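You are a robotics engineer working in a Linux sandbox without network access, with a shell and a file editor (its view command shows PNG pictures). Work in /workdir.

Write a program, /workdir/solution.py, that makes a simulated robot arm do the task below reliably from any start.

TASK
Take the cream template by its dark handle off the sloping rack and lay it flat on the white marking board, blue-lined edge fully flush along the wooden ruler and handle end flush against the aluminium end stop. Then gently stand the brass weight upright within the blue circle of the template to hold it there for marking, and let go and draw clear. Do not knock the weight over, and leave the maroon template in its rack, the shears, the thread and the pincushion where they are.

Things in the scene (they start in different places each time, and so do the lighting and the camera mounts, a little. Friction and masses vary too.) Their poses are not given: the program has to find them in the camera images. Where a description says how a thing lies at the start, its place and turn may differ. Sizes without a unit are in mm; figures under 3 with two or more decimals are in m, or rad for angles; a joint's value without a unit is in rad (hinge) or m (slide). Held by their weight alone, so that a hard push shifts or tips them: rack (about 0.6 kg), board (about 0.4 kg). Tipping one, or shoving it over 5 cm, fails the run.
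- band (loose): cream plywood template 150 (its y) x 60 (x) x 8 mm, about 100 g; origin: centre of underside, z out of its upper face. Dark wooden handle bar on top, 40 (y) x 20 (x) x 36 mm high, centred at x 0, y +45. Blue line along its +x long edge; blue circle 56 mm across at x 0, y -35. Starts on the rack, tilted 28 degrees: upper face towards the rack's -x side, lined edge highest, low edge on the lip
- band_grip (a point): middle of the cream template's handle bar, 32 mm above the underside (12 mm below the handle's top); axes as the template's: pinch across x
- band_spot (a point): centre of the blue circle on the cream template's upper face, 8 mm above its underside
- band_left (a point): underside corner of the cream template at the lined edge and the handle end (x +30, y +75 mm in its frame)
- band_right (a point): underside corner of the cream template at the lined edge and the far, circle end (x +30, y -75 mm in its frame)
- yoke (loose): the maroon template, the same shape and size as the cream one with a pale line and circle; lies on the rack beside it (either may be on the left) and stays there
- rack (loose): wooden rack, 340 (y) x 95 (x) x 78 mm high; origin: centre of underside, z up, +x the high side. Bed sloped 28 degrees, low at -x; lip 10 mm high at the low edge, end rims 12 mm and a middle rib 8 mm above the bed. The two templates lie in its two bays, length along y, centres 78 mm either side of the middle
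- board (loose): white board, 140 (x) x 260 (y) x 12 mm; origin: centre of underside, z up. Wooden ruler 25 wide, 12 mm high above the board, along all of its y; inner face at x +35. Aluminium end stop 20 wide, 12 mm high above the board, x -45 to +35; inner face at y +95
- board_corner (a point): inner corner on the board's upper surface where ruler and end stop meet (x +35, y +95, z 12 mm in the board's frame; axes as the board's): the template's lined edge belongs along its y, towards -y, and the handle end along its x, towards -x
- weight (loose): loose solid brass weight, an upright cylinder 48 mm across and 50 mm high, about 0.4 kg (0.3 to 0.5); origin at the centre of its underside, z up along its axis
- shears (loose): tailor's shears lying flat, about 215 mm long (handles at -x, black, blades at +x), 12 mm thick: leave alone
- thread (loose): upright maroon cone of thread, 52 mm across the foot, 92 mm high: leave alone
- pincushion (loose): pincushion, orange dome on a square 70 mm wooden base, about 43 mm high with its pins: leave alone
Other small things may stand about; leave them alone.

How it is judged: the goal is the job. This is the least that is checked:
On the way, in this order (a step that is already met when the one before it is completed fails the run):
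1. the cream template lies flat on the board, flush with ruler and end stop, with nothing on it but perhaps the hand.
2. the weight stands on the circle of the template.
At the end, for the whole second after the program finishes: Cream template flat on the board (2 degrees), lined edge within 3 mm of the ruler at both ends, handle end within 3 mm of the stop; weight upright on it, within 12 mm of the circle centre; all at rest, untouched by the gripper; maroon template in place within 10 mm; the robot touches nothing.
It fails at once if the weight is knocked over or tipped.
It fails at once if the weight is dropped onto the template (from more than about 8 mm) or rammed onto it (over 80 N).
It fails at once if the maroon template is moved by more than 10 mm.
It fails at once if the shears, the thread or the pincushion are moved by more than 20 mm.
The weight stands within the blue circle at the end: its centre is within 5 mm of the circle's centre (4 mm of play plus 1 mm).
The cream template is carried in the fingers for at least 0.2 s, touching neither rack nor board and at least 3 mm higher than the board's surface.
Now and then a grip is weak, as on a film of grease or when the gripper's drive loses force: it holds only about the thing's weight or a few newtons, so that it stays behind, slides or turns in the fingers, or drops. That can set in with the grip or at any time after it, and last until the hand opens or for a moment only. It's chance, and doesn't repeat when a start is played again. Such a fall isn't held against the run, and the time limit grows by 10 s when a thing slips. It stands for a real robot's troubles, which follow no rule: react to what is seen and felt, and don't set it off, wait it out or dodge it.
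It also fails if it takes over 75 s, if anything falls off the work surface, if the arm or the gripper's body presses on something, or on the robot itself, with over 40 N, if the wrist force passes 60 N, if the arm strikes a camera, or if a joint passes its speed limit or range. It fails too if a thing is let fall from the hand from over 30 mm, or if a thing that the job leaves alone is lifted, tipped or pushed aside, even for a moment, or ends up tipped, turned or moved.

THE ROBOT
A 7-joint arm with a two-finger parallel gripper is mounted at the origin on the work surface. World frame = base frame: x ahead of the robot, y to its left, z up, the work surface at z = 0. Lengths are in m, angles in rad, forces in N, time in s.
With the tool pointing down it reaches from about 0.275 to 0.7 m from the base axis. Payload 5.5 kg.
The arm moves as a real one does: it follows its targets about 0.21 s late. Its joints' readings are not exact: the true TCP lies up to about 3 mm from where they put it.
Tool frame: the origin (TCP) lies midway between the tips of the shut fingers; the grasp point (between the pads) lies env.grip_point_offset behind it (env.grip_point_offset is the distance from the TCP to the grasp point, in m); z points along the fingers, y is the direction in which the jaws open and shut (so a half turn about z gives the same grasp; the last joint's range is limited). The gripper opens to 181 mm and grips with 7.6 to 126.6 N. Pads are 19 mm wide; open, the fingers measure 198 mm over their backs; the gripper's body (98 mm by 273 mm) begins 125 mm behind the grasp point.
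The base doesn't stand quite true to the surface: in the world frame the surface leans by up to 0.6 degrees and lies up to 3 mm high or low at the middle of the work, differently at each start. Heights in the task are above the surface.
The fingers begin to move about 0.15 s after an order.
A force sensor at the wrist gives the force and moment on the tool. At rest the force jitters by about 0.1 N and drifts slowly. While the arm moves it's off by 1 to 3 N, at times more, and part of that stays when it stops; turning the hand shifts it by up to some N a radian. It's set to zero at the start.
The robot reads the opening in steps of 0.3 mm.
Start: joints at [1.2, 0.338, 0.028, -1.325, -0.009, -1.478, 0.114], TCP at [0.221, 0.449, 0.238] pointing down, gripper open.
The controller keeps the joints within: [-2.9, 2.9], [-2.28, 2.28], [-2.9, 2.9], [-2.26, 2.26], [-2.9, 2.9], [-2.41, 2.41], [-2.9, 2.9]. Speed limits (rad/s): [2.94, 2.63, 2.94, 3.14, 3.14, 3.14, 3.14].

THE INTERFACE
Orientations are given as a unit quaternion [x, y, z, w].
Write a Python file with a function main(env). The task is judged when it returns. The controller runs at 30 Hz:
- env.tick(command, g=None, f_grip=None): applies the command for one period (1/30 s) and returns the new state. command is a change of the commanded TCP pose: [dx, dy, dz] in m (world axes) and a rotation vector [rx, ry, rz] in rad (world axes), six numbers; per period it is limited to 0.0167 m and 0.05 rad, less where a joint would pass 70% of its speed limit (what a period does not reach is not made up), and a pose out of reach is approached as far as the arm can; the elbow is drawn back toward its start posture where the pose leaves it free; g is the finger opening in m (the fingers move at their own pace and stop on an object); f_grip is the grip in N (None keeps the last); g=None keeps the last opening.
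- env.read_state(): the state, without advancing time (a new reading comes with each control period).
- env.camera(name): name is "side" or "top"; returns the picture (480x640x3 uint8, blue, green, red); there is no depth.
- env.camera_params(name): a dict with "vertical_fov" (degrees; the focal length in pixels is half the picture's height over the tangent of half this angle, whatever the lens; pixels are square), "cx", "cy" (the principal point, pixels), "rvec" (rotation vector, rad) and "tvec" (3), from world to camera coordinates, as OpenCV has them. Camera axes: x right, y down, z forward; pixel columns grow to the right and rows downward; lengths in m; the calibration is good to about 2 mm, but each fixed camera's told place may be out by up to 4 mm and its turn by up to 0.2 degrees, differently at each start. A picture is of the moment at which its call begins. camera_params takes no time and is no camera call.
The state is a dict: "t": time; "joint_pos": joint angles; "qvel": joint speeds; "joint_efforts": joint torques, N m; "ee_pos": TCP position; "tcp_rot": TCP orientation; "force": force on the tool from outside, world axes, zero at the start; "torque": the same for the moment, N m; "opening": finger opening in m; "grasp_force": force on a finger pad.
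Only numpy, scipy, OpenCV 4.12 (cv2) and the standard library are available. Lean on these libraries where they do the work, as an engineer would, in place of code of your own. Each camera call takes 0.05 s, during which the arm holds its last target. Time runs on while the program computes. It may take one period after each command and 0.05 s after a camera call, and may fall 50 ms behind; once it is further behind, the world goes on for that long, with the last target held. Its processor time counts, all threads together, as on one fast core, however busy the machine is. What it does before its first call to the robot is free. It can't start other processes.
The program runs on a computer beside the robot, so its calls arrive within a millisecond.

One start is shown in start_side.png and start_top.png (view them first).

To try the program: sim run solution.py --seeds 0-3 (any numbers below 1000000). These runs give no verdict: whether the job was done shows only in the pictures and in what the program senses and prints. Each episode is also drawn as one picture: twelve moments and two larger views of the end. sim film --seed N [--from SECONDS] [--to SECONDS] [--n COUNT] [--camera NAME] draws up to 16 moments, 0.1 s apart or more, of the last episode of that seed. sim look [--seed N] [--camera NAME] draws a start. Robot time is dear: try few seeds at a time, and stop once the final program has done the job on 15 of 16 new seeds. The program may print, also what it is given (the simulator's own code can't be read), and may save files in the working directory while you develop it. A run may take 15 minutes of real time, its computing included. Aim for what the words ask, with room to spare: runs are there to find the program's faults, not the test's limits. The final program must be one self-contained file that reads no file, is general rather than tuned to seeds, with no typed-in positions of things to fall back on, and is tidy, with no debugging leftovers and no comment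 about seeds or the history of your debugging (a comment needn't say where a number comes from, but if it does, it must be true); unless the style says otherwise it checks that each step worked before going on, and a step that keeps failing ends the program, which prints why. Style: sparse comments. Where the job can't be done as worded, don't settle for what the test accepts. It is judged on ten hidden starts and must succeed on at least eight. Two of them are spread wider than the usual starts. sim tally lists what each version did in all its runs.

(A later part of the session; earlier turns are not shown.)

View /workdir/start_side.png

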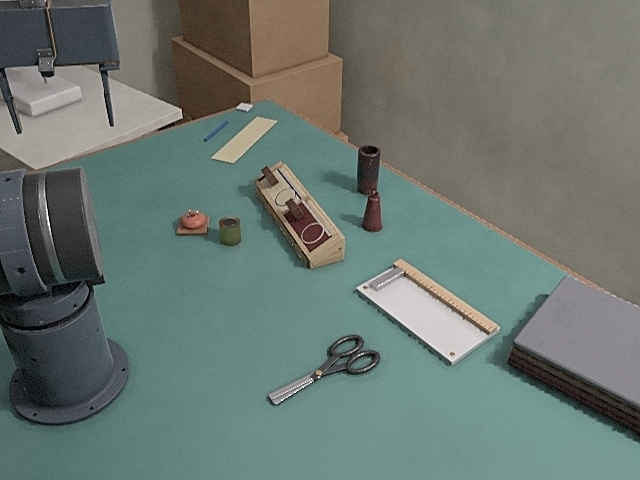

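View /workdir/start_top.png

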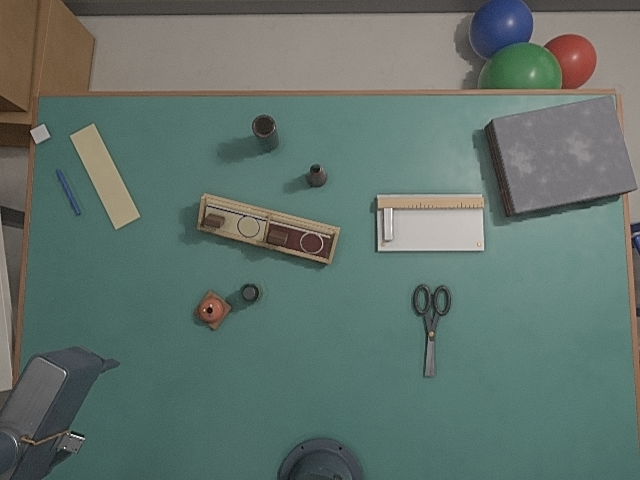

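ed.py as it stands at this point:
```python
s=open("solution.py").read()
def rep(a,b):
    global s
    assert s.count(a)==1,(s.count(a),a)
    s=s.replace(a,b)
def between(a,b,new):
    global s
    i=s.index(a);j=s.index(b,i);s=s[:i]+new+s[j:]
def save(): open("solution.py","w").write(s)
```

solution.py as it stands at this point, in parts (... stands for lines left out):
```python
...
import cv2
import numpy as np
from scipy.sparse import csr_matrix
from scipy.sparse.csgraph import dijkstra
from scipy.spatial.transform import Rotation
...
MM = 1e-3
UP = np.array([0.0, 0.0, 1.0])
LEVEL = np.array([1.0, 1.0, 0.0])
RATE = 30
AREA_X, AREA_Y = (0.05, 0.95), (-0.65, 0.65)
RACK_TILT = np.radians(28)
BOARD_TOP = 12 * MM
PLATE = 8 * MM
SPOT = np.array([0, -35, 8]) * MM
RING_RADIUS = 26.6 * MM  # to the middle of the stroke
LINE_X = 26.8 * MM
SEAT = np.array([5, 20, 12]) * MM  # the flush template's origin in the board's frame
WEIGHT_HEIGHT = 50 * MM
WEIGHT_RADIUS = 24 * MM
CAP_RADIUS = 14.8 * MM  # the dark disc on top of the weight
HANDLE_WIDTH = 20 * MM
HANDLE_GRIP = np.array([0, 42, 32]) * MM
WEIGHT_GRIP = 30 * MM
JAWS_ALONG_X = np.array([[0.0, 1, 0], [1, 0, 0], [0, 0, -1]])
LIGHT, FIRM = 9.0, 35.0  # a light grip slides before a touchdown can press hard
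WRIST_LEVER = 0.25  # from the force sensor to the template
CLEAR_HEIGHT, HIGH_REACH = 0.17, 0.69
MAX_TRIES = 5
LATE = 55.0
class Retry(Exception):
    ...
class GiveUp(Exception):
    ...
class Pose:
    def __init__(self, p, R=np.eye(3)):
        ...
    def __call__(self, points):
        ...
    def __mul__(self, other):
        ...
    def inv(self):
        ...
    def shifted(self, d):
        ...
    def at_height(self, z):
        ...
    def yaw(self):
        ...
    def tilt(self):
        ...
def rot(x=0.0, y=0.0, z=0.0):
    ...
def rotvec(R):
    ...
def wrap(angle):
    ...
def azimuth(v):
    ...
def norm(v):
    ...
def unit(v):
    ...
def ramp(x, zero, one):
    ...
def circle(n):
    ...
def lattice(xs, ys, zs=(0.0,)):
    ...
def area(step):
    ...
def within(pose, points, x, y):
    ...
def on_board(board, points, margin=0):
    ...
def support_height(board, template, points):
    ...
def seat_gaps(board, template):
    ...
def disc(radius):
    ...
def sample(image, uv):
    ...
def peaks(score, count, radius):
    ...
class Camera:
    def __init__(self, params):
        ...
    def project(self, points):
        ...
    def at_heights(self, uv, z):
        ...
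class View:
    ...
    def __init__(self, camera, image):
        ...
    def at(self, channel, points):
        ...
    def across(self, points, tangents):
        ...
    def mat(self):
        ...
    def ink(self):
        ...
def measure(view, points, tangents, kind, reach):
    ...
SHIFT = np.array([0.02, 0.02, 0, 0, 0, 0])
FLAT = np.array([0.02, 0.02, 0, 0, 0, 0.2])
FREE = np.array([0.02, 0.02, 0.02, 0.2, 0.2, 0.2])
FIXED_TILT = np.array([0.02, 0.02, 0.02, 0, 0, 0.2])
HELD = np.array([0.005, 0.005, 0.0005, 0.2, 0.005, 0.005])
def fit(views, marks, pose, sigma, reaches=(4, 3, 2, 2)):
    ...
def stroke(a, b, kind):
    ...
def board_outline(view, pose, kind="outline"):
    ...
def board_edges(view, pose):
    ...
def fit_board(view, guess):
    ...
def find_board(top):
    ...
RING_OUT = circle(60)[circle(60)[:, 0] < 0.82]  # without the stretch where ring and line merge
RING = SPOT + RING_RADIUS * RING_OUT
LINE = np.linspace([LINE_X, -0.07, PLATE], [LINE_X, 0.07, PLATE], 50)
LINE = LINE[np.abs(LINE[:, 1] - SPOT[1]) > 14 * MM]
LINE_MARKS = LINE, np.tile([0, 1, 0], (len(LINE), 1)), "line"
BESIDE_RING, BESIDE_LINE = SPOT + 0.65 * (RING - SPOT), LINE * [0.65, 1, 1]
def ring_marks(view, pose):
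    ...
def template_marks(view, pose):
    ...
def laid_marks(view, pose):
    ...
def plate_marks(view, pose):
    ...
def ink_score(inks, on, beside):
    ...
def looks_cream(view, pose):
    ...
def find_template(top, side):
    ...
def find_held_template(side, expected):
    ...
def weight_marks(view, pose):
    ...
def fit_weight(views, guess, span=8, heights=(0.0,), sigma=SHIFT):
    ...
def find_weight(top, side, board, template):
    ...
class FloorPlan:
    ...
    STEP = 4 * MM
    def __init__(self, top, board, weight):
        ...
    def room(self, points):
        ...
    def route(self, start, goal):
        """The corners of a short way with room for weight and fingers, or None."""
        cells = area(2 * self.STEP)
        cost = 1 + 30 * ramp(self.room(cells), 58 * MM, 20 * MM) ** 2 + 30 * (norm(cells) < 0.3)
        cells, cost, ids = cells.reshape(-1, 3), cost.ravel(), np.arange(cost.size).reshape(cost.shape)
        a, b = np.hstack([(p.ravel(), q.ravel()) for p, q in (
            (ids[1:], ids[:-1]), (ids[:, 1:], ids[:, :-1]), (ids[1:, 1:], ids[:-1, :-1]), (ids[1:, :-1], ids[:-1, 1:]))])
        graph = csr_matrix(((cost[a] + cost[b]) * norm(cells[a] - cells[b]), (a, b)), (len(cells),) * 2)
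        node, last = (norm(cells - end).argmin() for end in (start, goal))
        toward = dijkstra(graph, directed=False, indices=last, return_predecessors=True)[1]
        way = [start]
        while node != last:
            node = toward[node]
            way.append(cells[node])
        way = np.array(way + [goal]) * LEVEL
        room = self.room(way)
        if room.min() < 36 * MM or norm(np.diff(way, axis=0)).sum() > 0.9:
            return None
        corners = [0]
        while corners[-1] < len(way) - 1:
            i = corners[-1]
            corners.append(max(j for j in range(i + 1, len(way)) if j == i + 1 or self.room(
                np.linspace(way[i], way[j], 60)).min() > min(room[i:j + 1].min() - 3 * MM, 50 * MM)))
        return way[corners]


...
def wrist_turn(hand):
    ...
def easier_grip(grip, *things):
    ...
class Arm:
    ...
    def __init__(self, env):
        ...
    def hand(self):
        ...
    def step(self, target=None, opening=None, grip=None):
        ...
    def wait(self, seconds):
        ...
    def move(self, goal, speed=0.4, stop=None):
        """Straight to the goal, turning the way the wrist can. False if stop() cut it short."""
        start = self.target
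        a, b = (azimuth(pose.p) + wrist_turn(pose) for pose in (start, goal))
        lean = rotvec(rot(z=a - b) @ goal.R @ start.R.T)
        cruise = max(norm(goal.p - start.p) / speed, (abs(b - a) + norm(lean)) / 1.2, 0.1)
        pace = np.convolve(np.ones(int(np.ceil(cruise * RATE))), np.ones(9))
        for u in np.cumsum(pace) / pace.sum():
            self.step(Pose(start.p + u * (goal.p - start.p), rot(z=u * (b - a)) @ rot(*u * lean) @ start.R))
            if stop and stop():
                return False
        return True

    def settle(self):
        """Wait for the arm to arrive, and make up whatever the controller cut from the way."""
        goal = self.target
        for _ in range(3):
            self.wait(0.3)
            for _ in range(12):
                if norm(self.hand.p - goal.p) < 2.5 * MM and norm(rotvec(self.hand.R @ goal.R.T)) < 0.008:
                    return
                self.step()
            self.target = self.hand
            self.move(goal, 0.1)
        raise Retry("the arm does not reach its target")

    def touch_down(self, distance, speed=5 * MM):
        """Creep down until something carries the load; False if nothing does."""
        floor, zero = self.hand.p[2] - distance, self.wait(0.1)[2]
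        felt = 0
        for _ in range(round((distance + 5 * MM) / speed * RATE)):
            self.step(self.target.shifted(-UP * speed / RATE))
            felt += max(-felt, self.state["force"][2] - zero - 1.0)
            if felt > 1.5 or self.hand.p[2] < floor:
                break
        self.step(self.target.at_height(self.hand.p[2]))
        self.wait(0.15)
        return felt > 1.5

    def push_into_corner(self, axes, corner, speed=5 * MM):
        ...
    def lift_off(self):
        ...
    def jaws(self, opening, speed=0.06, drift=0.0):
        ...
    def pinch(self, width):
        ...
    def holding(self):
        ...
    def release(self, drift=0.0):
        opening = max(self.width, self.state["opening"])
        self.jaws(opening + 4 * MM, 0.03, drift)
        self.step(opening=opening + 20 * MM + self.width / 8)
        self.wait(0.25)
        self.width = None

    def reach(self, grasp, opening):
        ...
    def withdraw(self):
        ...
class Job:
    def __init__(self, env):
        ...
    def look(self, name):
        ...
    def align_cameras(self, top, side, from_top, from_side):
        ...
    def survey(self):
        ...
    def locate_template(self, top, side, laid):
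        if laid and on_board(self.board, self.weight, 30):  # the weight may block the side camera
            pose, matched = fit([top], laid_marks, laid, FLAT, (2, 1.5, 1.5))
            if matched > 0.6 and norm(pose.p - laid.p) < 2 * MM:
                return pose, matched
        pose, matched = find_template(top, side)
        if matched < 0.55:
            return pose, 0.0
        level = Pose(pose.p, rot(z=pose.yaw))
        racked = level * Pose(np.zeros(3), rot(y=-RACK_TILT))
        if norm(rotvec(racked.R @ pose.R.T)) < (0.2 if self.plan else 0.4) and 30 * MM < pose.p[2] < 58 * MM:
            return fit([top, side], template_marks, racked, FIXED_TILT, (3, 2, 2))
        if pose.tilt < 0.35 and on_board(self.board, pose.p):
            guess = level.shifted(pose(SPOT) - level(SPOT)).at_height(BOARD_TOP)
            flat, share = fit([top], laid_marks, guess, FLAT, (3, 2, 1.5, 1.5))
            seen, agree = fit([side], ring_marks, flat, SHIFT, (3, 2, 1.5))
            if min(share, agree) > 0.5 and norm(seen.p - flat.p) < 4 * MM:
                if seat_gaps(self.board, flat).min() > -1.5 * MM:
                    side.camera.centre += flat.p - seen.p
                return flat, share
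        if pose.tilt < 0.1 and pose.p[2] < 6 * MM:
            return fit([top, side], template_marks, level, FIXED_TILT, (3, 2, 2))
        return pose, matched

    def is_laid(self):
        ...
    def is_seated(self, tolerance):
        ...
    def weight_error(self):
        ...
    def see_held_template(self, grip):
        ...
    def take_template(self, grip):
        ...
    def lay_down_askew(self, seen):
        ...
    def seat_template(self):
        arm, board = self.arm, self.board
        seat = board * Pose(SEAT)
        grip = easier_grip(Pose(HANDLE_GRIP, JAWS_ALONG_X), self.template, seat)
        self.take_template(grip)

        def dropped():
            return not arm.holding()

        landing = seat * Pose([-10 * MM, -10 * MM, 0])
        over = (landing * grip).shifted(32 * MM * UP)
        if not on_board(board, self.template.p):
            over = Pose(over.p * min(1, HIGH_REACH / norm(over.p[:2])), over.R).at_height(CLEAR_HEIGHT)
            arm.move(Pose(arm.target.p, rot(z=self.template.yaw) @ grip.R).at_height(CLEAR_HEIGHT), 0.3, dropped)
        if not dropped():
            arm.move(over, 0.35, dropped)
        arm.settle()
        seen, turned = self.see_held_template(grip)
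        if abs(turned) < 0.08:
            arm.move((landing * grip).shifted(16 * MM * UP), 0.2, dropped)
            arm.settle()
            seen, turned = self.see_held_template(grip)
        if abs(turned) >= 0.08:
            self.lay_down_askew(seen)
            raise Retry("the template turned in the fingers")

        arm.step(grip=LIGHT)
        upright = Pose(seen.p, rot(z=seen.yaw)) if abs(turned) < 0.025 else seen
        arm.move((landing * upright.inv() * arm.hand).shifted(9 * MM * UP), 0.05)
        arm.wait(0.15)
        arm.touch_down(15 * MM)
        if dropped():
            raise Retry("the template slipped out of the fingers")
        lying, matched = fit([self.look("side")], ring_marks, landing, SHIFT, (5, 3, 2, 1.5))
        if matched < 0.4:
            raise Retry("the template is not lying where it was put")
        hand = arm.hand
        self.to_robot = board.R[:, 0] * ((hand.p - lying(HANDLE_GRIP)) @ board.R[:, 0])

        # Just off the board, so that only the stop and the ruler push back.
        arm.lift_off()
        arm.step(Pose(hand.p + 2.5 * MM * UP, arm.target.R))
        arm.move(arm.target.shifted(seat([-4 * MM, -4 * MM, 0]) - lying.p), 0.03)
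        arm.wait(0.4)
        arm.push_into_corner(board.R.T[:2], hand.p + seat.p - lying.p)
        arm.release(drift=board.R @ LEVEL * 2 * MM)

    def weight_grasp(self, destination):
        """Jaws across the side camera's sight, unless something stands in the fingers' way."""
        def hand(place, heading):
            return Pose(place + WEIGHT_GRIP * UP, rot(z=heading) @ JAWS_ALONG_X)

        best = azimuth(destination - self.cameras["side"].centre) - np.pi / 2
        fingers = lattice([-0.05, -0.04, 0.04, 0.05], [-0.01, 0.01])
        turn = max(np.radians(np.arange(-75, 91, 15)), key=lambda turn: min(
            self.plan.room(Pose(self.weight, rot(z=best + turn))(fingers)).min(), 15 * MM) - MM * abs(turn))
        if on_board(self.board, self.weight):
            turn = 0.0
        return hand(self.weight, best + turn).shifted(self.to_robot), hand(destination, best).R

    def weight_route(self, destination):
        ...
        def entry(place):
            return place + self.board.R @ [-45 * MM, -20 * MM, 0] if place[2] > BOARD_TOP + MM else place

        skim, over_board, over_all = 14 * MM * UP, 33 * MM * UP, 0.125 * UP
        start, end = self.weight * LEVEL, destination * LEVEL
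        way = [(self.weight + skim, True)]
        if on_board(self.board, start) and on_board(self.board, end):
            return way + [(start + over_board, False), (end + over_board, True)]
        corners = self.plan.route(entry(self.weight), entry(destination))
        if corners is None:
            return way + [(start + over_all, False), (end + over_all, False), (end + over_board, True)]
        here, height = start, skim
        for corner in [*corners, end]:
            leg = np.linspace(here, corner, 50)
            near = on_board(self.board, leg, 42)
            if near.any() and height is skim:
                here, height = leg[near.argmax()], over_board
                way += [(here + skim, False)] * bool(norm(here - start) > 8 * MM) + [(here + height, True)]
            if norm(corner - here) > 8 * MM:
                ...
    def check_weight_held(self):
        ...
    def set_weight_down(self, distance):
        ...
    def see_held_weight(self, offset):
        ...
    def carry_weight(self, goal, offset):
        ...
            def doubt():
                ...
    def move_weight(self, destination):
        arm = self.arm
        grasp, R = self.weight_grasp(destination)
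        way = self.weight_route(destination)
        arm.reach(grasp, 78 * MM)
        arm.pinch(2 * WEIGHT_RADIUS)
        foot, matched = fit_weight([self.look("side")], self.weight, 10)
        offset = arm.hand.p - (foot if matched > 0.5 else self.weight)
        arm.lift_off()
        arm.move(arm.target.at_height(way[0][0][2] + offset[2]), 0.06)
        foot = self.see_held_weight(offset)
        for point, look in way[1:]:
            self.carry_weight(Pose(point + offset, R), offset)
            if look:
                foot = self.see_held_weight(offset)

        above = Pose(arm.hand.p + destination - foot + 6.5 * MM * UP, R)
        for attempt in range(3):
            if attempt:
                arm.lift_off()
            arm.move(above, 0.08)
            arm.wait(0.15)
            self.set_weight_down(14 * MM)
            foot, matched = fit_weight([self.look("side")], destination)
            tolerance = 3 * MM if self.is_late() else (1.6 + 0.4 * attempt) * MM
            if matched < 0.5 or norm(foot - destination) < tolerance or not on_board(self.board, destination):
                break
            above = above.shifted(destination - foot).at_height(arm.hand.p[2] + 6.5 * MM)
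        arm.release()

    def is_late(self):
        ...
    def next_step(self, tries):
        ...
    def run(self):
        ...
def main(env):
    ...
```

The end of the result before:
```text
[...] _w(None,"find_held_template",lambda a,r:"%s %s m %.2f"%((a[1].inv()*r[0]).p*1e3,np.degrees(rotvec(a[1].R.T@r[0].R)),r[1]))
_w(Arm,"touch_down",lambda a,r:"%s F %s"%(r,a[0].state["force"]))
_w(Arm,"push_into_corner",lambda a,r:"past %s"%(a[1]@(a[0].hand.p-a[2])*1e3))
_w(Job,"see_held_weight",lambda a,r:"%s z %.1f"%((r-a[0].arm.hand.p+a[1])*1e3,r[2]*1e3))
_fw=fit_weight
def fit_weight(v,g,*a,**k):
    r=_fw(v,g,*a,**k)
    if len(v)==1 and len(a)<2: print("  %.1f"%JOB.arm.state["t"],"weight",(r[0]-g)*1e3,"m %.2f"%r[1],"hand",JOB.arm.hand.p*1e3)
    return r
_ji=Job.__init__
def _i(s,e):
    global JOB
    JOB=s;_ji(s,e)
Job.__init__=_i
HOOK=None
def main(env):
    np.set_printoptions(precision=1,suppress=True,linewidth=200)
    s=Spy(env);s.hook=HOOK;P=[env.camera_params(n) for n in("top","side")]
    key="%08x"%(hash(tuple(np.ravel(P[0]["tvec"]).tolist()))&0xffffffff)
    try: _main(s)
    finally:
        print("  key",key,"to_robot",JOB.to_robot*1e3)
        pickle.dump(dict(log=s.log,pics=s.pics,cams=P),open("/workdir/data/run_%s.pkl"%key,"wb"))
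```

```bash
cd /workdir && sed -n 729,748p solution.py; cat t6.py t16.py t12.py; sim tally | tail -40
```

```text
    def take_template(self, grip):
        arm, template = self.arm, self.template
        if template.tilt > np.radians(50) or not 0.25 < norm(template(HANDLE_GRIP)[:2]) < 0.8:
            raise GiveUp("the template's handle is out of the hand's reach")
        # Aiming uphill makes the closing fingers push the template off the lip, not into it.
        uphill = (UP - template.R[2, 2] * template.R[:, 2]) * 8 * MM
        grasp = (template * grip).shifted(uphill)
        arm.reach(grasp, 54 * MM)
        arm.pinch(HANDLE_WIDTH)
        arm.lift_off()
        arm.move(grasp.shifted(32 * MM * template.R[:, 2] + uphill), 0.12)
        arm.wait(0.3)
        if abs(self.see_held_template(grip)[1]) > 0.08:
            arm.step(grip=LIGHT)
            arm.move(grasp.shifted(2 * MM * template.R[:, 2]), 0.04)
            arm.wait(0.2)
            raise Retry("the template turned in the fingers as it was lifted")

    def lay_down_askew(self, seen):
        """Stand a dangling template's low end on the board and swing it flat about that end."""
import pickle,time,numpy as np
from solution import *
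import solution
from t1 import crop
np.set_printoptions(precision=1,suppress=True,linewidth=200)
class E:
    grip_point_offset=.0115
    def __init__(s,d): s.d=d
    def read_state(s): return s.d["s"]
    def camera(s,n): return s.d[n][0]
    def camera_params(s,n): return s.d[n+"_p"]
pk=peaks;S=[]
def peaks2(sc,c,r):
    L=list(pk(sc,c,r));S.append([round(float(sc[i,j]),2) for j,i in L]);return L
solution.peaks=peaks2
ims=[]
for s in range(60):
    e=E(pickle.load(open(f"data/s{s}.pkl","rb")));j=Job(e);t=time.time();S.clear()
    try:j.survey()
    except Retry as x: print(s,"FAIL",x);continue
    t=time.time()-t
    V=j.look("top"),j.look("side")
    spot=(j.board*Pose(SEAT))(SPOT);g,R=j.weight_grasp(spot);way=j.weight_route(spot)
    grip=easier_grip(Pose(HANDLE_GRIP,JAWS_ALONG_X),j.template,j.board*Pose(SEAT))
    print(s,"%.2f"%t,j.template.p*1e3,np.degrees([j.template.yaw,j.template.tilt]),"%.2f %.2f"%(j.locate_template(*V)[1],find_weight(*V,j.board,None)[1]),S[:2],j.weight*1e3,"turn %.0f"%np.degrees(rotvec(g.R@R.T)[2]),len(way),max(p[2] for p,l in way),"r %.2f"%norm(spot),np.degrees([wrist_turn(x*grip) for x in(j.template,j.board*Pose(SEAT))]).round())
    im=e.camera("top").copy();cv2.polylines(im,[V[0].project(np.array([p for p,l in way])).astype(np.int32)],False,(0,0,255));
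    for p in V[0].project(j.template(np.vstack([RING,LINE]))).astype(int): im[p[1],p[0]]=(0,255,0)
    ims.append(im[130:370,130:510])
cv2.imwrite("pics/z.png",np.vstack([np.hstack(ims[i:i+5]) for i in range(20,60,5)]))
import pickle,glob,numpy as np
np.set_printoptions(precision=2,suppress=True,linewidth=220)
L=np.array([2.94,2.63,2.94,3.14,3.14,3.14,3.14])
for f in sorted(glob.glob("data/run_*.pkl")):
    log=pickle.load(open(f,"rb"))["log"];q=np.abs([s["qvel"] for _,s,_,_ in log])/L;i,j=np.unravel_index(q.argmax(),q.shape)
    print(f[9:13],log[i][0],round(log[i][1]["t"],1),j,q.max().round(2),"resync",sorted({round(s["t"]) for t,s,_,_ in log if t=="settle.move"}),np.abs([s["joint_pos"] for _,s,_,_ in log]).max(0))
import pickle,sys,glob
from solution import *
np.set_printoptions(precision=1,suppress=True,linewidth=220)
out=[]
for f in sorted(glob.glob("data/run_*.pkl"))[:int(sys.argv[1]) if len(sys.argv)>1 else 99]:
    d=pickle.load(open(f,"rb"));P=d["pics"]
    def V(i,cen=None):
        c=Camera(d["cams"][P[i][0]=="side"]);c.centre=P[i][4] if cen is None else cen;return View(c,P[i][3])
    idx=[i for i,p in enumerate(P) if p[0]=="top"]
    if len(idx)<3: continue
    t0,t1=V(idx[-2]),V(idx[-1]);b=find_board(t0)[0];T,m=fit([t0],laid_marks,b*Pose(SEAT),FLAT,(2,1.5,1.5));S=T(SPOT)
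    if m<.8: continue
    s1,sh=V(-1),V(-3)
    cap=lambda v,p:weight_marks(v,p)[:1]
    wt=fit_weight([t1],S)[0]
    print(f[9:17],S[1].round(2),"held",(fit_weight([sh],S)[0]-S)[:2]*1e3,"side",(fit_weight([s1],S)[0]-S)[:2]*1e3,"top",(wt-S)[:2]*1e3,"topcap",(fit([t1],cap,Pose(wt),SHIFT,(1.5,1,1))[0].p-S)[:2]*1e3,"both",(fit_weight([t1,s1],S)[0]-S)[:2]*1e3)
    col=[]
    for v,im in((t1,P[idx[-1]][3]),(s1,P[-1][3])):
        g=lattice(np.arange(45,-45,-.3),np.arange(45,-45,-.3)).reshape(300,-1,3)*MM+S
        x=cv2.remap(im,v.project(g).astype(np.float32),None,cv2.INTER_CUBIC)
        for a in circle(24): cv2.circle(x,(int(150+80*a[0]),int(150+80*a[1])),1,(0,0,255),-1)
        col.append(x)
    cv2.putText(col[0],f[9:13],(3,18),0,.6,(255,0,0),2);out.append(np.vstack(col))
while len(out)%6: out.append(out[0]*0)
cv2.imwrite("pics/z.png",np.vstack([np.hstack(out[i:i+6]) for i in range(0,min(len(out),18),6)]))
versions 1-6: 75 runs
version 7, dbg.py: 4 runs, on seeds 3,11,27,35; peak wrist force 29 N, highest fall 1 mm, largest shift of a thing to be left alone 2 mm
version 8, f_d.py: 1 runs, on seeds 7; peak wrist force 15 N, highest fall 105 mm, largest shift of a thing to be left alone 3 mm
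version 9, f_b.py: 1 runs, on seeds 4; peak wrist force 22 N, highest fall 0 mm, largest shift of a thing to be left alone 2 mm
version 10, f_c.py: 1 runs, on seeds 19; peak wrist force 38 N, highest fall 5 mm, largest shift of a thing to be left alone 1 mm
version 11, f_a.py: 1 runs, on seeds 2; peak wrist force 39 N, highest fall 75 mm, largest shift of a thing to be left alone 0 mm
version 12, f_c.py: 1 runs, on seeds 8; peak wrist force 60 N, highest fall 10 mm, largest shift of a thing to be left alone 0 mm
version 13, f_a.py: 1 runs, on seeds 5; peak wrist force 86 N, highest fall 73 mm, largest shift of a thing to be left alone 1 mm
version 14, f_d.py: 1 runs, on seeds 10; peak wrist force 17 N, highest fall 0 mm, largest shift of a thing to be left alone 0 mm
version 15, f_e.py: 1 runs, on seeds 6; peak wrist force 15 N, highest fall 0 mm, largest shift of a thing to be left alone 0 mm
version 16, f_e.py: 1 runs, on seeds 6; peak wrist force 16 N, highest fall 0 mm, largest shift of a thing to be left alone 0 mm
version 17, f_c.py: 1 runs, on seeds 8; peak wrist force 22 N, highest fall 5 mm, largest shift of a thing to be left alone 0 mm
version 18, f_d.py: 1 runs, on seeds 12; peak wrist force 16 N, highest fall 8 mm, largest shift of a thing to be left alone 0 mm
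The program as it stands hasn't run.
```

```bash
cd /workdir && cat > e20.py <<'EOF'
from ed import *
import ed
rep('''(abs(b - a) + norm(lean)) / 1.2, 0.1)''','''abs(b - a) / 1.2 + norm(lean) / 0.8, 0.1)''')
between('''        goal = self.target
        for _ in range(3):
            self.wait(0.3)''','''    def touch_down''','''        goal = self.target

        def arrived(distance):
            return norm(self.hand.p - goal.p) < distance and norm(rotvec(self.hand.R @ goal.R.T)) < 3.2 * distance

        for _ in range(3):
            self.wait(0.3)
            for _ in range(12):
                if arrived(2.5 * MM):
                    break
                self.step()
            if arrived(4 * MM):
                return
            self.target = self.hand
            self.move(goal, 0.1)
        self.wait(0.4)
        if not arrived(8 * MM):
            raise GiveUp("the arm does not reach its target")

''')
rep('''"""Creep down until something carries the load; False if nothing does."""''','''"""Creep down, by this distance at most, until something carries the load."""''')
rep('''        self.wait(0.15)
        return felt > 1.5
''','''        self.wait(0.15)
''')
rep('''        if not on_board(board, self.template.p):
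            over =''','''        if norm(self.template.p - seat.p) > 0.06:
            over =''')
rep('(0.2 if self.plan else 0.4)','0.25')
rep('np.arange(-75, 91, 15)','np.arange(-105, 61, 15)')
rep('''        self.step(opening=opening + 20 * MM + self.width / 8)''','''        self.step(opening=opening + 24 * MM)''')
rep('''                way += [(here + skim, False)] * bool(norm(here - start) > 8 * MM) + [(here + height, True)]
''','''                if norm(here - start) > 8 * MM:
                    way.append((here + skim, False))
                way.append((here + height, True))
''')
rep('''        a, b = np.hstack([(p.ravel(), q.ravel()) for p, q in (
            (ids[1:], ids[:-1]), (ids[:, 1:], ids[:, :-1]), (ids[1:, 1:], ids[:-1, :-1]), (ids[1:, :-1], ids[:-1, 1:]))])
''','''        neighbours = ((ids[1:], ids[:-1]), (ids[:, 1:], ids[:, :-1]),
                      (ids[1:, 1:], ids[:-1, :-1]), (ids[1:, :-1], ids[:-1, 1:]))
        a, b = np.hstack([(p.ravel(), q.ravel()) for p, q in neighbours])
''')
rep('''            self.carry_weight(Pose(point + offset, R), offset)
''','''            rising = norm((point - self.weight) * LEVEL) < 8 * MM
            self.carry_weight(Pose(point + offset, arm.target.R if rising else R), offset)
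''')
ed.save()
EOF
cp solution.py sol_v19.py; python3 e20.py; sed -i 's/locate_template(\*V)/locate_template(*V,None)/' t6.py; python3 t6.py | cut -c1-230; python3 -m pyflakes solution.py
```

```text
0 0.54 [605.9 274.3  46.8] [15.1 28. ] 0.96 0.96 [[1.0, 0.14, 0.13], [0.38, 0.18, 0.15, 0.14]] [ 484.5 -142.5    1.6] turn 0 5 0.033 r 0.68 [-103.  -75.]
1 0.51 [ 632.9 -192.4   44. ] [ 0.1 28. ] 0.78 0.92 [[1.0, 0.08, 0.08], [0.29, 0.16, 0.11, 0.11]] [ 501.5 -143.4    2.3] turn 0 5 0.033 r 0.60 [104.  56.]
2 0.53 [624.1 174.8  47. ] [-1. 28.] 0.97 0.86 [[1.0, 0.08, 0.07], [0.36, 0.18, 0.12, 0.12]] [482.3 -34.8   1.9] turn 0 6 0.033 r 0.62 [69. 99.]
3 0.55 [592.5 -71.6  45.8] [20.8 28. ] 0.84 0.88 [[1.0, 0.12, 0.09], [0.34, 0.18, 0.16, 0.16]] [411.9 101.7   0.8] turn 0 4 0.033 r 0.60 [115.  52.]
4 0.53 [ 505.1 -141.5   45.6] [-13.4  28. ] 0.91 0.90 [[1.0, 0.19, 0.15], [0.36, 0.19, 0.16, 0.16]] [408.8 127.7   1. ] turn 0 5 0.033 r 0.64 [88. 64.]
5 0.54 [572.8 285.7  48.2] [15.6 28. ] 0.88 0.86 [[0.98, 0.06, 0.06], [0.37, 0.18, 0.13, 0.13]] [430.  -94.1   1.1] turn 0 5 0.033 r 0.69 [-105.  -70.]
6 0.51 [ 581.6 -103.6   42.3] [-7.4 28. ] 0.96 0.79 [[0.99, 0.15, 0.11], [0.35, 0.18, 0.14, 0.14]] [451.1  60.5  -0.7] turn 0 5 0.033 r 0.56 [89. 49.]
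7 0.50 [ 587.2 -115.3   41.9] [-19.  28.] 0.98 0.84 [[0.99, 0.15, 0.07], [0.37, 0.18, 0.16, 0.15]] [442.8 -16.2  -1.2] turn 0 5 0.033 r 0.58 [78. 63.]
8 0.50 [520.8 176.4  42.8] [-6.6 28. ] 0.97 0.82 [[1.0, 0.2, 0.11], [0.36, 0.18, 0.15, 0.14]] [412.3 134.6  -1. ] turn 0 6 0.033 r 0.69 [ 60. 116.]
9 0.50 [ 587.2 -242.    46.2] [-10.9  28. ] 0.97 0.78 [[1.0, 0.06, 0.05], [0.35, 0.17, 0.15, 0.15]] [433.1 -47.9   1.6] turn 0 5 0.033 r 0.64 [98. 71.]
10 0.49 [ 512.8 -315.4   41.8] [-22.3  28. ] 0.90 0.93 [[0.99, 0.1, 0.06], [0.36, 0.18, 0.16, 0.13]] [437.6  18.9   0. ] turn 0 5 0.033 r 0.62 [95. 62.]
11 0.54 [460.5   2.5  43.1] [-36.9  28. ] 0.97 0.89 [[1.0, 0.09, 0.07], [0.37, 0.18, 0.15, 0.15]] [414.5 182.1  -0.4] turn 0 6 0.033 r 0.63 [48. 98.]
12 0.56 [ 574.3 -188.    48.4] [-33.7  28. ] 0.90 0.85 [[0.99, 0.13, 0.1], [0.34, 0.19, 0.18, 0.16]] [466.5  56.3   1.3] turn 0 5 0.033 r 0.57 [70. 51.]
13 0.53 [ 519.2 -296.1   42.7] [-12.4  28. ] 0.98 0.90 [[1.0, 0.08, 0.07], [0.35, 0.19, 0.16, 0.14]] [433.9 -66.4  -0.1] turn 0 5 0.033 r 0.54 [104.  56.]
14 0.52 [681.2 -43.9  46.1] [-1.9 28. ] 0.97 0.87 [[1.0, 0.28, 0.27], [0.36, 0.18, 0.16, 0.13]] [466.5  52.1   1.3] turn 0 5 0.033 r 0.62 [88. 67.]
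15 0.54 [551.8 103.8  45.4] [-10.7  28. ] 0.97 0.86 [[0.99, 0.14, 0.12], [0.35, 0.17, 0.14, 0.14]] [414.2 126.    1.8] turn 0 7 0.033 r 0.60 [ 64. 105.]
16 0.54 [ 551.1 -375.8   45. ] [-23.1  28. ] 0.98 0.94 [[0.99, 0.08, 0.07], [0.34, 0.18, 0.17, 0.15]] [ 484.5 -110.    -0.5] turn 0 5 0.033 r 0.59 [98. 80.]
17 0.53 [537.1 245.6  47.1] [ 3.2 28. ] 0.95 0.88 [[1.0, 0.2, 0.14], [0.33, 0.18, 0.14, 0.13]] [419.3  -0.8   1.5] turn 0 6 0.033 r 0.55 [64. 98.]
18 0.52 [556.3 155.8  46.6] [ 8.5 28. ] 0.95 0.80 [[1.0, 0.14, 0.1], [0.34, 0.17, 0.16, 0.13]] [445.5   9.6   1.7] turn 0 6 0.033 r 0.56 [78. 96.]
19 0.51 [ 537.9 -248.7   41.8] [-7.4 28. ] 0.99 0.92 [[1.0, 0.12, 0.05], [0.37, 0.18, 0.14, 0.13]] [425.2 -83.   -1.4] turn 0 5 0.033 r 0.59 [104.  60.]
20 0.51 [544.  -48.1  45.9] [-11.9  28. ] 0.95 0.91 [[1.0, 0.3, 0.13], [0.37, 0.19, 0.14, 0.14]] [426.7 -75.3   1.6] turn 0 6 0.033 r 0.63 [79. 74.]
21 0.51 [ 433.1 -376.3   49.3] [-34.7  28. ] 0.98 0.92 [[1.0, 0.12, 0.12], [0.38, 0.18, 0.13, 0.13]] [428.1 -76.    2.7] turn 0 5 0.033 r 0.59 [92. 86.]
22 0.51 [ 609.7 -245.8   46.2] [-9.3 28. ] 0.97 0.85 [[0.99, 0.12, 0.11], [0.4, 0.18, 0.13, 0.13]] [464.8  17.9   1.2] turn 0 5 0.033 r 0.66 [99. 75.]
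23 0.50 [567.4 157.3  40.1] [-19.1  28. ] 0.97 0.90 [[1.0, 0.19, 0.11], [0.4, 0.19, 0.15, 0.14]] [404.3 147.5  -4.2] turn 0 5 0.033 r 0.63 [51. 99.]
24 0.52 [ 542.1 -135.9   42.7] [-9.8 28. ] 0.97 0.87 [[1.0, 0.37, 0.14], [0.36, 0.19, 0.14, 0.14]] [400.2 135.6  -0.6] turn 0 5 0.033 r 0.61 [90. 64.]
25 0.53 [577.6 322.2  45.8] [19.2 28. ] 0.97 0.86 [[0.98, 0.11, 0.08], [0.33, 0.17, 0.13, 0.13]] [521.3  21.8   1. ] turn 0 7 0.033 r 0.64 [-104.  -73.]
26 0.61 [615.7  86.9  42.4] [-7.7 28. ] 0.98 0.83 [[1.0, 0.08, 0.06], [0.36, 0.18, 0.14, 0.13]] [473.4 -39.   -0.6] turn 0 7 0.033 r 0.60 [ 70. 104.]
27 0.58 [598.2 -87.4  41.7] [-25.3  28. ] 0.92 0.90 [[0.97, 0.17, 0.1], [0.38, 0.17, 0.15, 0.13]] [433.8 179.8  -0.5] turn 30 5 0.033 r 0.62 [69. 55.]
28 0.54 [633.2 -17.   44.2] [24.4 28. ] 0.94 0.88 [[1.0, 0.15, 0.09], [0.37, 0.18, 0.16, 0.14]] [478.6  42.3  -0.1] turn 0 5 0.033 r 0.59 [113.  57.]
29 0.52 [611.6 176.5  42.2] [12. 28.] 0.96 0.93 [[1.0, 0.11, 0.06], [0.37, 0.19, 0.14, 0.13]] [496.2 -82.1   0.3] turn 0 5 0.033 r 0.67 [82. 96.]
30 0.55 [474.8 320.5  41.5] [30.2 28. ] 0.94 0.88 [[0.99, 0.1, 0.05], [0.35, 0.18, 0.15, 0.14]] [461.3  42.9  -1.2] turn 0 5 0.033 r 0.63 [82. 92.]
31 0.49 [ 570.  -201.6   43.9] [-0.8 28. ] 0.98 0.91 [[1.0, 0.24, 0.13], [0.34, 0.17, 0.12, 0.12]] [ 465.5 -128.7   -0.5] turn 0 6 0.033 r 0.63 [105.  52.]
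32 0.50 [535.8 -27.4  45. ] [16. 28.] 0.94 0.84 [[1.0, 0.2, 0.17], [0.37, 0.19, 0.15, 0.14]] [432.7 -61.4   0.5] turn 0 6 0.033 r 0.64 [105.  61.]
33 0.50 [450.6 352.7  42.1] [33. 28.] 0.95 0.87 [[1.0, 0.23, 0.11], [0.38, 0.19, 0.19, 0.18]] [449.   27.6  -0.1] turn 0 6 0.033 r 0.62 [-99. -79.]
34 0.50 [508.5  64.9  46.3] [19.4 28. ] 0.96 0.91 [[1.0, 0.26, 0.2], [0.38, 0.19, 0.14, 0.14]] [ 451.6 -191.6    1.7] turn 0 5 0.033 r 0.69 [-82. -69.]
35 0.51 [509.1 -13.   46.2] [-4.7 28. ] 0.93 0.67 [[1.0, 0.23, 0.19], [0.35, 0.17, 0.16, 0.15]] [416.2 135.4   0.8] turn 0 7 0.033 r 0.69 [82. 88.]
36 0.50 [502.7 252.7  41.8] [ 7.5 28. ] 0.93 0.90 [[1.0, 0.16, 0.12], [0.37, 0.19, 0.16, 0.15]] [417.6   7.1   0.2] turn 0 6 0.033 r 0.62 [-114.  -60.]
37 0.50 [575.6 -41.8  47.3] [-3.1 28. ] 0.96 0.71 [[0.99, 0.13, 0.09], [0.37, 0.21, 0.18, 0.14]] [ 402.1 -160.7   -0.2] turn 0 5 0.033 r 0.60 [87. 45.]
38 0.51 [681.7 -96.5  47.2] [-7.5 28. ] 0.96 0.92 [[0.99, 0.1, 0.09], [0.35, 0.18, 0.13, 0.13]] [527.2  21.8   1.9] turn 0 5 0.033 r 0.62 [87. 60.]
39 0.50 [ 462.5 -324.8   41.4] [-20.6  28. ] 0.92 0.87 [[0.99, 0.08, 0.08], [0.39, 0.18, 0.15, 0.14]] [423.   61.2  -0.1] turn 0 5 0.033 r 0.58 [101.  49.]
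40 0.50 [ 643.3 -108.9   43.7] [-0.3 28. ] 0.89 0.90 [[0.99, 0.13, 0.1], [0.39, 0.18, 0.14, 0.13]] [ 508.8 -201.8   -0.9] turn 0 5 0.033 r 0.55 [96. 54.]
41 0.50 [557.6  71.2  41.2] [-8.4 28. ] 0.98 0.87 [[1.0, 0.13, 0.12], [0.36, 0.18, 0.15, 0.14]] [430.5 -37.7  -2.2] turn 0 5 0.033 r 0.72 [ 70. 107.]
42 0.52 [618.  115.5  46.5] [-5.1 28. ] 0.97 0.70 [[1.0, 0.29, 0.14], [0.34, 0.18, 0.13, 0.12]] [401.2 161.    1.2] turn 0 6 0.033 r 0.53 [-110.  -69.]
43 0.47 [558.  225.6  44.2] [ 0.9 28. ] 0.83 0.90 [[1.0, 0.15, 0.13], [0.38, 0.19, 0.14, 0.14]] [455.3 -26.6  -0.2] turn 0 5 0.033 r 0.62 [65. 99.]
44 0.51 [650.3 168.9  43. ] [ 2.4 28. ] 0.98 0.83 [[0.99, 0.11, 0.08], [0.37, 0.17, 0.13, 0.12]] [541.8 112.9  -1. ] turn 0 7 0.033 r 0.56 [74. 89.]
45 0.51 [ 526.2 -237.    44.1] [-25.9  28. ] 0.94 0.81 [[1.0, 0.18, 0.16], [0.37, 0.17, 0.15, 0.13]] [ 465.3 -109.    -0.1] turn 0 5 0.033 r 0.59 [84. 54.]
46 0.49 [632.  195.2  42.5] [16.1 28. ] 0.97 0.84 [[0.99, 0.14, 0.08], [0.34, 0.23, 0.2, 0.14]] [517.1 -47.7  -0.8] turn 0 6 0.033 r 0.72 [-95. -68.]
47 0.51 [595.1 143.7  41.6] [-36.1  28. ] 0.87 0.85 [[0.96, 0.17, 0.11], [0.36, 0.17, 0.15, 0.14]] [399.4 201.7  -1.1] turn 0 7 0.033 r 0.68 [ 37. 109.]
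48 0.52 [522.  291.8  39.9] [-3.5 28. ] 0.87 0.80 [[0.99, 0.17, 0.12], [0.34, 0.18, 0.14, 0.14]] [402.6 203.2  -2.2] turn 15 6 0.033 r 0.61 [53. 93.]
49 0.50 [654.  -55.4  43.3] [15. 28.] 0.97 0.92 [[1.0, 0.21, 0.21], [0.36, 0.18, 0.15, 0.15]] [542.9 -59.1  -0.6] turn 0 6 0.033 r 0.52 [107.  65.]
50 0.50 [516.7 243.   45.7] [26.4 28. ] 0.83 0.88 [[1.0, 0.13, 0.07], [0.39, 0.2, 0.16, 0.15]] [ 518.5 -228.1    1.1] turn 0 5 0.033 r 0.73 [-93. -70.]
51 0.51 [ 528.7 -358.5   47.3] [-12.1  28. ] 0.66 0.88 [[0.97, 0.12, 0.08], [0.35, 0.17, 0.17, 0.13]] [474.4 220.8  -1.6] turn 0 5 0.033 r 0.62 [ -71. -103.]
52 0.50 [630.5 133.8  45.8] [ 9.5 28. ] 0.98 0.92 [[1.0, 0.19, 0.07], [0.38, 0.19, 0.15, 0.13]] [501.8 -38.8   1.2] turn 0 7 0.033 r 0.60 [-96. -68.]
53 0.51 [ 601.4 -218.2   43.2] [15.7 28. ] 0.98 0.95 [[1.0, 0.17, 0.06], [0.34, 0.17, 0.14, 0.13]] [ 434.3 -103.8    0.4] turn 0 5 0.033 r 0.56 [ -57. -120.]
54 0.50 [605.5  25.4  44.3] [18.2 28. ] 0.97 0.89 [[1.0, 0.25, 0.19], [0.34, 0.18, 0.16, 0.14]] [ 420.7 -210.3    1. ] turn 0 5 0.033 r 0.66 [-78. -67.]
55 0.54 [ 524.1 -125.7   44.1] [-15.3  28. ] 0.93 0.91 [[0.98, 0.24, 0.2], [0.34, 0.19, 0.18, 0.14]] [425.   32.2   0.5] turn 0 5 0.033 r 0.56 [84. 78.]
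56 0.55 [545.6   4.3  46.4] [13.4 28. ] 0.98 0.91 [[1.0, 0.15, 0.09], [0.35, 0.18, 0.17, 0.14]] [ 420.8 -126.6    3.3] turn 0 6 0.033 r 0.59 [99. 48.]
57 0.55 [ 621.8 -231.    42. ] [-1.2 28. ] 0.94 0.87 [[1.0, 0.22, 0.14], [0.36, 0.15, 0.15, 0.15]] [429.2 121.1  -1.8] turn 0 5 0.033 r 0.62 [106.  52.]
58 0.55 [602.4 -27.6  40.3] [ 1.6 28. ] 0.98 0.87 [[0.99, 0.32, 0.09], [0.35, 0.18, 0.15, 0.14]] [497.6 -98.8  -3.1] turn 0 5 0.033 r 0.60 [90. 46.]
59 0.52 [569.6 226.7  41.5] [18.1 28. ] 0.98 0.93 [[1.0, 0.19, 0.12], [0.37, 0.18, 0.15, 0.13]] [ 411.8 -147.    -0.4] turn 0 5 0.033 r 0.70 [-98. -81.]
```

```bash
cd /workdir && mkdir -p old && mv data/run_*.pkl old/; cat solution.py dbg_tail.py > dbg.py; for s in 53 37 42 3; do sim run dbg.py --seeds $s > o$s.txt 2>&1 & done; wait; for s in 53 37 42 3; do cat o$s.txt; done; python3 t16.py
```

```text
seed 53: ran (39.8 s, 1.28 s of it while the program computed)
  peaks (forces smoothed over 0.04 s; joint_speed as a share of its limit): {'wrist_N': 13.94, 'joint_speed': 0.37}
  printed:
      0.0 survey board [492.3 278.4   0. ] 5.0 tmpl [ 601.4 -218.2   43.2] tilt 28.0 gaps [-42.7 -70.6 520.6 530.3] w [ 434.2 -103.7    0.3] err 233.9
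      7.5 find_held_template [ 0.4  1.8 -5.9] [ 2.4  0.  -0. ] m 0.85
      10.7 find_held_template [ 0.3  3.5 -0. ] [0.6 0.1 0. ] m 0.80
      11.9 find_held_template [-0.7  2.2  0. ] [ 0.7  0.  -0. ] m 0.83
      14.9 touch_down None F [-0.7 -1.4 13.5]
      17.7 push_into_corner past [1.2 0.8]
      22.0 survey board [493.1 280.1   0. ] 4.8 tmpl [496.8 300.7  12. ] tilt 0.0 gaps [-0.2 -0.4 -0.2 -0.1] w [ 434.2 -103.8    0.4] err 375.9
      27.3 weight [ 1.3 -0.7  0. ] m 0.89 hand [ 434.5 -103.3   29.8]
      28.2 see_held_weight [-0.2  0.1 -0.1] z 14.4
      30.7 see_held_weight [-0.8  0.5 -5.3] z 27.6
      32.8 see_held_weight [-0.7  0.4 -5.4] z 27.9
      35.3 touch_down None F [-2.4  0.  10.7]
      35.3 weight [-0.1 -0.8 -0. ] m 0.86 hand [499.7 266.9  54.4]
      38.1 survey board [493.1 280.2   0. ] 4.8 tmpl [496.7 300.9  12. ] tilt 0.0 gaps [-0.1 -0.5 -0.4 -0.3] w [499.4 265.9  20. ] err 0.4
    Done: gaps at ruler and stop [-0.1 -0.5 -0.4 -0.3] mm, weight 0.4 mm off centre
      key eee7fe8c to_robot [0.9 0.1 0. ]
seed 53 drawn, picture: /workdir/pics/film_92_53.png
1 run
seed 37: ran (41.86 s, 1.29 s of it while the program computed)
  peaks (forces smoothed over 0.04 s; joint_speed as a share of its limit): {'wrist_N': 13.2, 'joint_speed': 0.49}
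  printed:
      0.0 survey board [521.1 299.3  -0. ] -10.9 tmpl [575.6 -41.8  47.3] tilt 28.0 gaps [ -99.2 -119.5  341.6  348.9] w [ 402.2 -160.4   -0.4] err 195.5
      6.3 find_held_template [-1.1 -3.3  2.8] [-0.7  0.  -0.2] m 0.84
      9.1 find_held_template [-3.6 -2.8 -0. ] [ 0.4  0.  -0.1] m 0.82
      10.2 find_held_template [-1.6  2.5 -3.1] [ 0.6  0.  -0.2] m 0.85
      13.5 touch_down None F [-1.8 -0.9  9.2]
      16.3 push_into_corner past [0.7 0.7]
      19.3 survey board [523.1 300.2   0. ] -11.2 tmpl [532.1 319.4  12. ] tilt 0.0 gaps [ 0.1 -0.2 -0.6 -0.5] w [ 402.3 -160.4   -0.5] err 462.6
      24.8 weight [ 1.8 -1.2 -0. ] m 0.86 hand [ 404.  -160.4   29.8]
      25.7 see_held_weight [ 0.1 -0.1  0.4] z 14.0
      28.8 see_held_weight [-1.7  1.  -0.7] z 32.3
      30.9 see_held_weight [-1.9  1.1 -0.6] z 32.7
      34.3 touch_down None F [-2.   0.1  7.6]
      34.3 weight [-3.8 -6.3 -0. ] m 0.75 hand [527.4 285.5  45.9]
      37.3 touch_down None F [-2.  -0.2  8.9]
      37.3 weight [-0.6 -1.5 -0. ] m 0.79 hand [531.3 291.7  45.9]
      40.2 survey board [523.2 300.3   0. ] -11.2 tmpl [532.2 319.6  12. ] tilt 0.0 gaps [ 0.  -0.3 -0.7 -0.6] w [525.9 285.2  20. ] err 0.4
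    Done: gaps at ruler and stop [ 0.  -0.3 -0.7 -0.6] mm, weight 0.4 mm off centre
      key d3550ab8 to_robot [ 1.6 -0.3  0. ]
seed 37 drawn, picture: /workdir/pics/film_93_37.png
1 run
seed 42: ran (40.39 s, 1.34 s of it while the program computed)
  peaks (forces smoothed over 0.04 s; joint_speed as a share of its limit): {'wrist_N': 19.79, 'joint_speed': 0.49}
  printed:
      0.0 survey board [ 483.  -181.1    0. ] 7.2 tmpl [618.  115.5  46.6] tilt 28.0 gaps [-178.  -146.  -250.  -261.3] w [401.2 161.    1.4] err 230.6
      7.8 find_held_template [ 0.8  6.5 -3. ] [ 2.2 -0.  -0.2] m 0.94
      10.2 find_held_template [ 7.5  4.3 -3. ] [ 2.1 -0.1 -0. ] m 0.87
      11.5 find_held_template [3.3 1.2 0. ] [ 2.  -0.1 -0. ] m 0.89
      14.2 touch_down None F [-0.8 -1.8  3.7]
      17.0 push_into_corner past [1.5 2.4]
      21.2 survey board [ 483.8 -180.5    0. ] 6.9 tmpl [ 487.  -160.2   12. ] tilt 0.0 gaps [-0.7 -0.5  0.3  0.2] w [401.1 161.    1.4] err 367.7
      25.9 weight [-3.4  2.2 -0. ] m 0.93 hand [396.  159.9  31.2]
      27.0 see_held_weight [ 0.2 -0.1  0.2] z 15.8
      29.3 see_held_weight [ 1.3 -0.9 -0.4] z 32.5
      32.2 see_held_weight [ 2.1 -2.  -0.5] z 32.6
      35.0 touch_down None F [-2.7  3.4 17.8]
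      35.0 weight [ 0.3 -0.7  0. ] m 0.88 hand [ 488.1 -196.3   49.2]
      38.7 survey board [ 483.9 -180.5    0. ] 6.9 tmpl [ 487.  -160.4   12. ] tilt 0.0 gaps [-0.8 -0.4  0.5  0.3] w [ 491.4 -195.9   20. ] err 0.8
    Done: gaps at ruler and stop [-0.8 -0.4  0.5  0.3] mm, weight 0.8 mm off centre
      key 4044f4dc to_robot [-3.9 -0.5 -0. ]
seed 42 drawn, picture: /workdir/pics/film_94_42.png
1 run
seed 3: ran (38.46 s, 1.27 s of it while the program computed)
  peaks (forces smoothed over 0.04 s; joint_speed as a share of its limit): {'wrist_N': 18.26, 'joint_speed': 0.69}
  printed:
      0.0 survey board [547.7 257.   -0. ] -8.6 tmpl [592.4 -71.5  45.9] tilt 28.0 gaps [ -44.5 -118.2  334.8  360.9] w [412.  101.5   0.7] err 285.4
      8.3 find_held_template [ 0.6  0.1 -0. ] [-0.1  0.1 -0. ] m 0.88
      11.0 find_held_template [-2.6 -6.7 -0.1] [-0.  0. -0.] m 0.92
      12.2 find_held_template [-1.7 -5.4 -0.1] [ 0.1  0.  -0. ] m 0.62
      14.4 touch_down None F [-3.2  0.3 12. ]
      17.8 push_into_corner past [2.7 2.6]
      20.7 survey board [551.3 258.    0. ] -9.2 tmpl [559.7 277.   12. ] tilt 0.0 gaps [-0.3 -0.1 -0.1 -0.2] w [411.8 101.6   1. ] err 201.1
      26.8 weight [ 1.1 -2.5 -0. ] m 0.86 hand [412.7 101.8  32.2]
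      27.7 see_held_weight [-0.1  0.1 -0.2] z 16.1
      28.6 see_held_weight [-0.3  0.2 -0.6] z 33.6
      30.8 see_held_weight [-0.8  0.5 -2.9] z 31.7
      33.4 touch_down None F [-2.8 -0.3 10.4]
      33.4 weight [ 1.1  0.6 -0. ] m 0.83 hand [555.7 244.4  54.6]
      36.7 survey board [551.3 258.    0. ] -9.2 tmpl [559.5 277.3  12. ] tilt 0.0 gaps [-0.1  0.  -0.3 -0.4] w [556.2 243.3  20. ] err 2.3
    Done: gaps at ruler and stop [-0.1  0.  -0.3 -0.4] mm, weight 2.3 mm off centre
      key 7f739aa5 to_robot [ 0.3 -0.1  0. ]
seed 3 drawn, picture: /workdir/pics/film_91_3.png
1 run
4044 seat_template.move 8.5 5 0.49 resync [] [1.2  0.66 0.69 1.99 0.26 1.48 2.23]
7f73 reach.move 2.3 6 0.69 resync [4, 24] [1.2  0.8  0.44 2.   0.6  1.48 2.6 ]
d355 seat_template.move 7.1 5 0.49 resync [] [1.2  0.79 0.41 2.08 0.29 1.48 1.45]
eee7 seat_template.move 8.3 5 0.37 resync [] [1.2  0.7  0.46 1.83 0.69 1.48 2.22]
```

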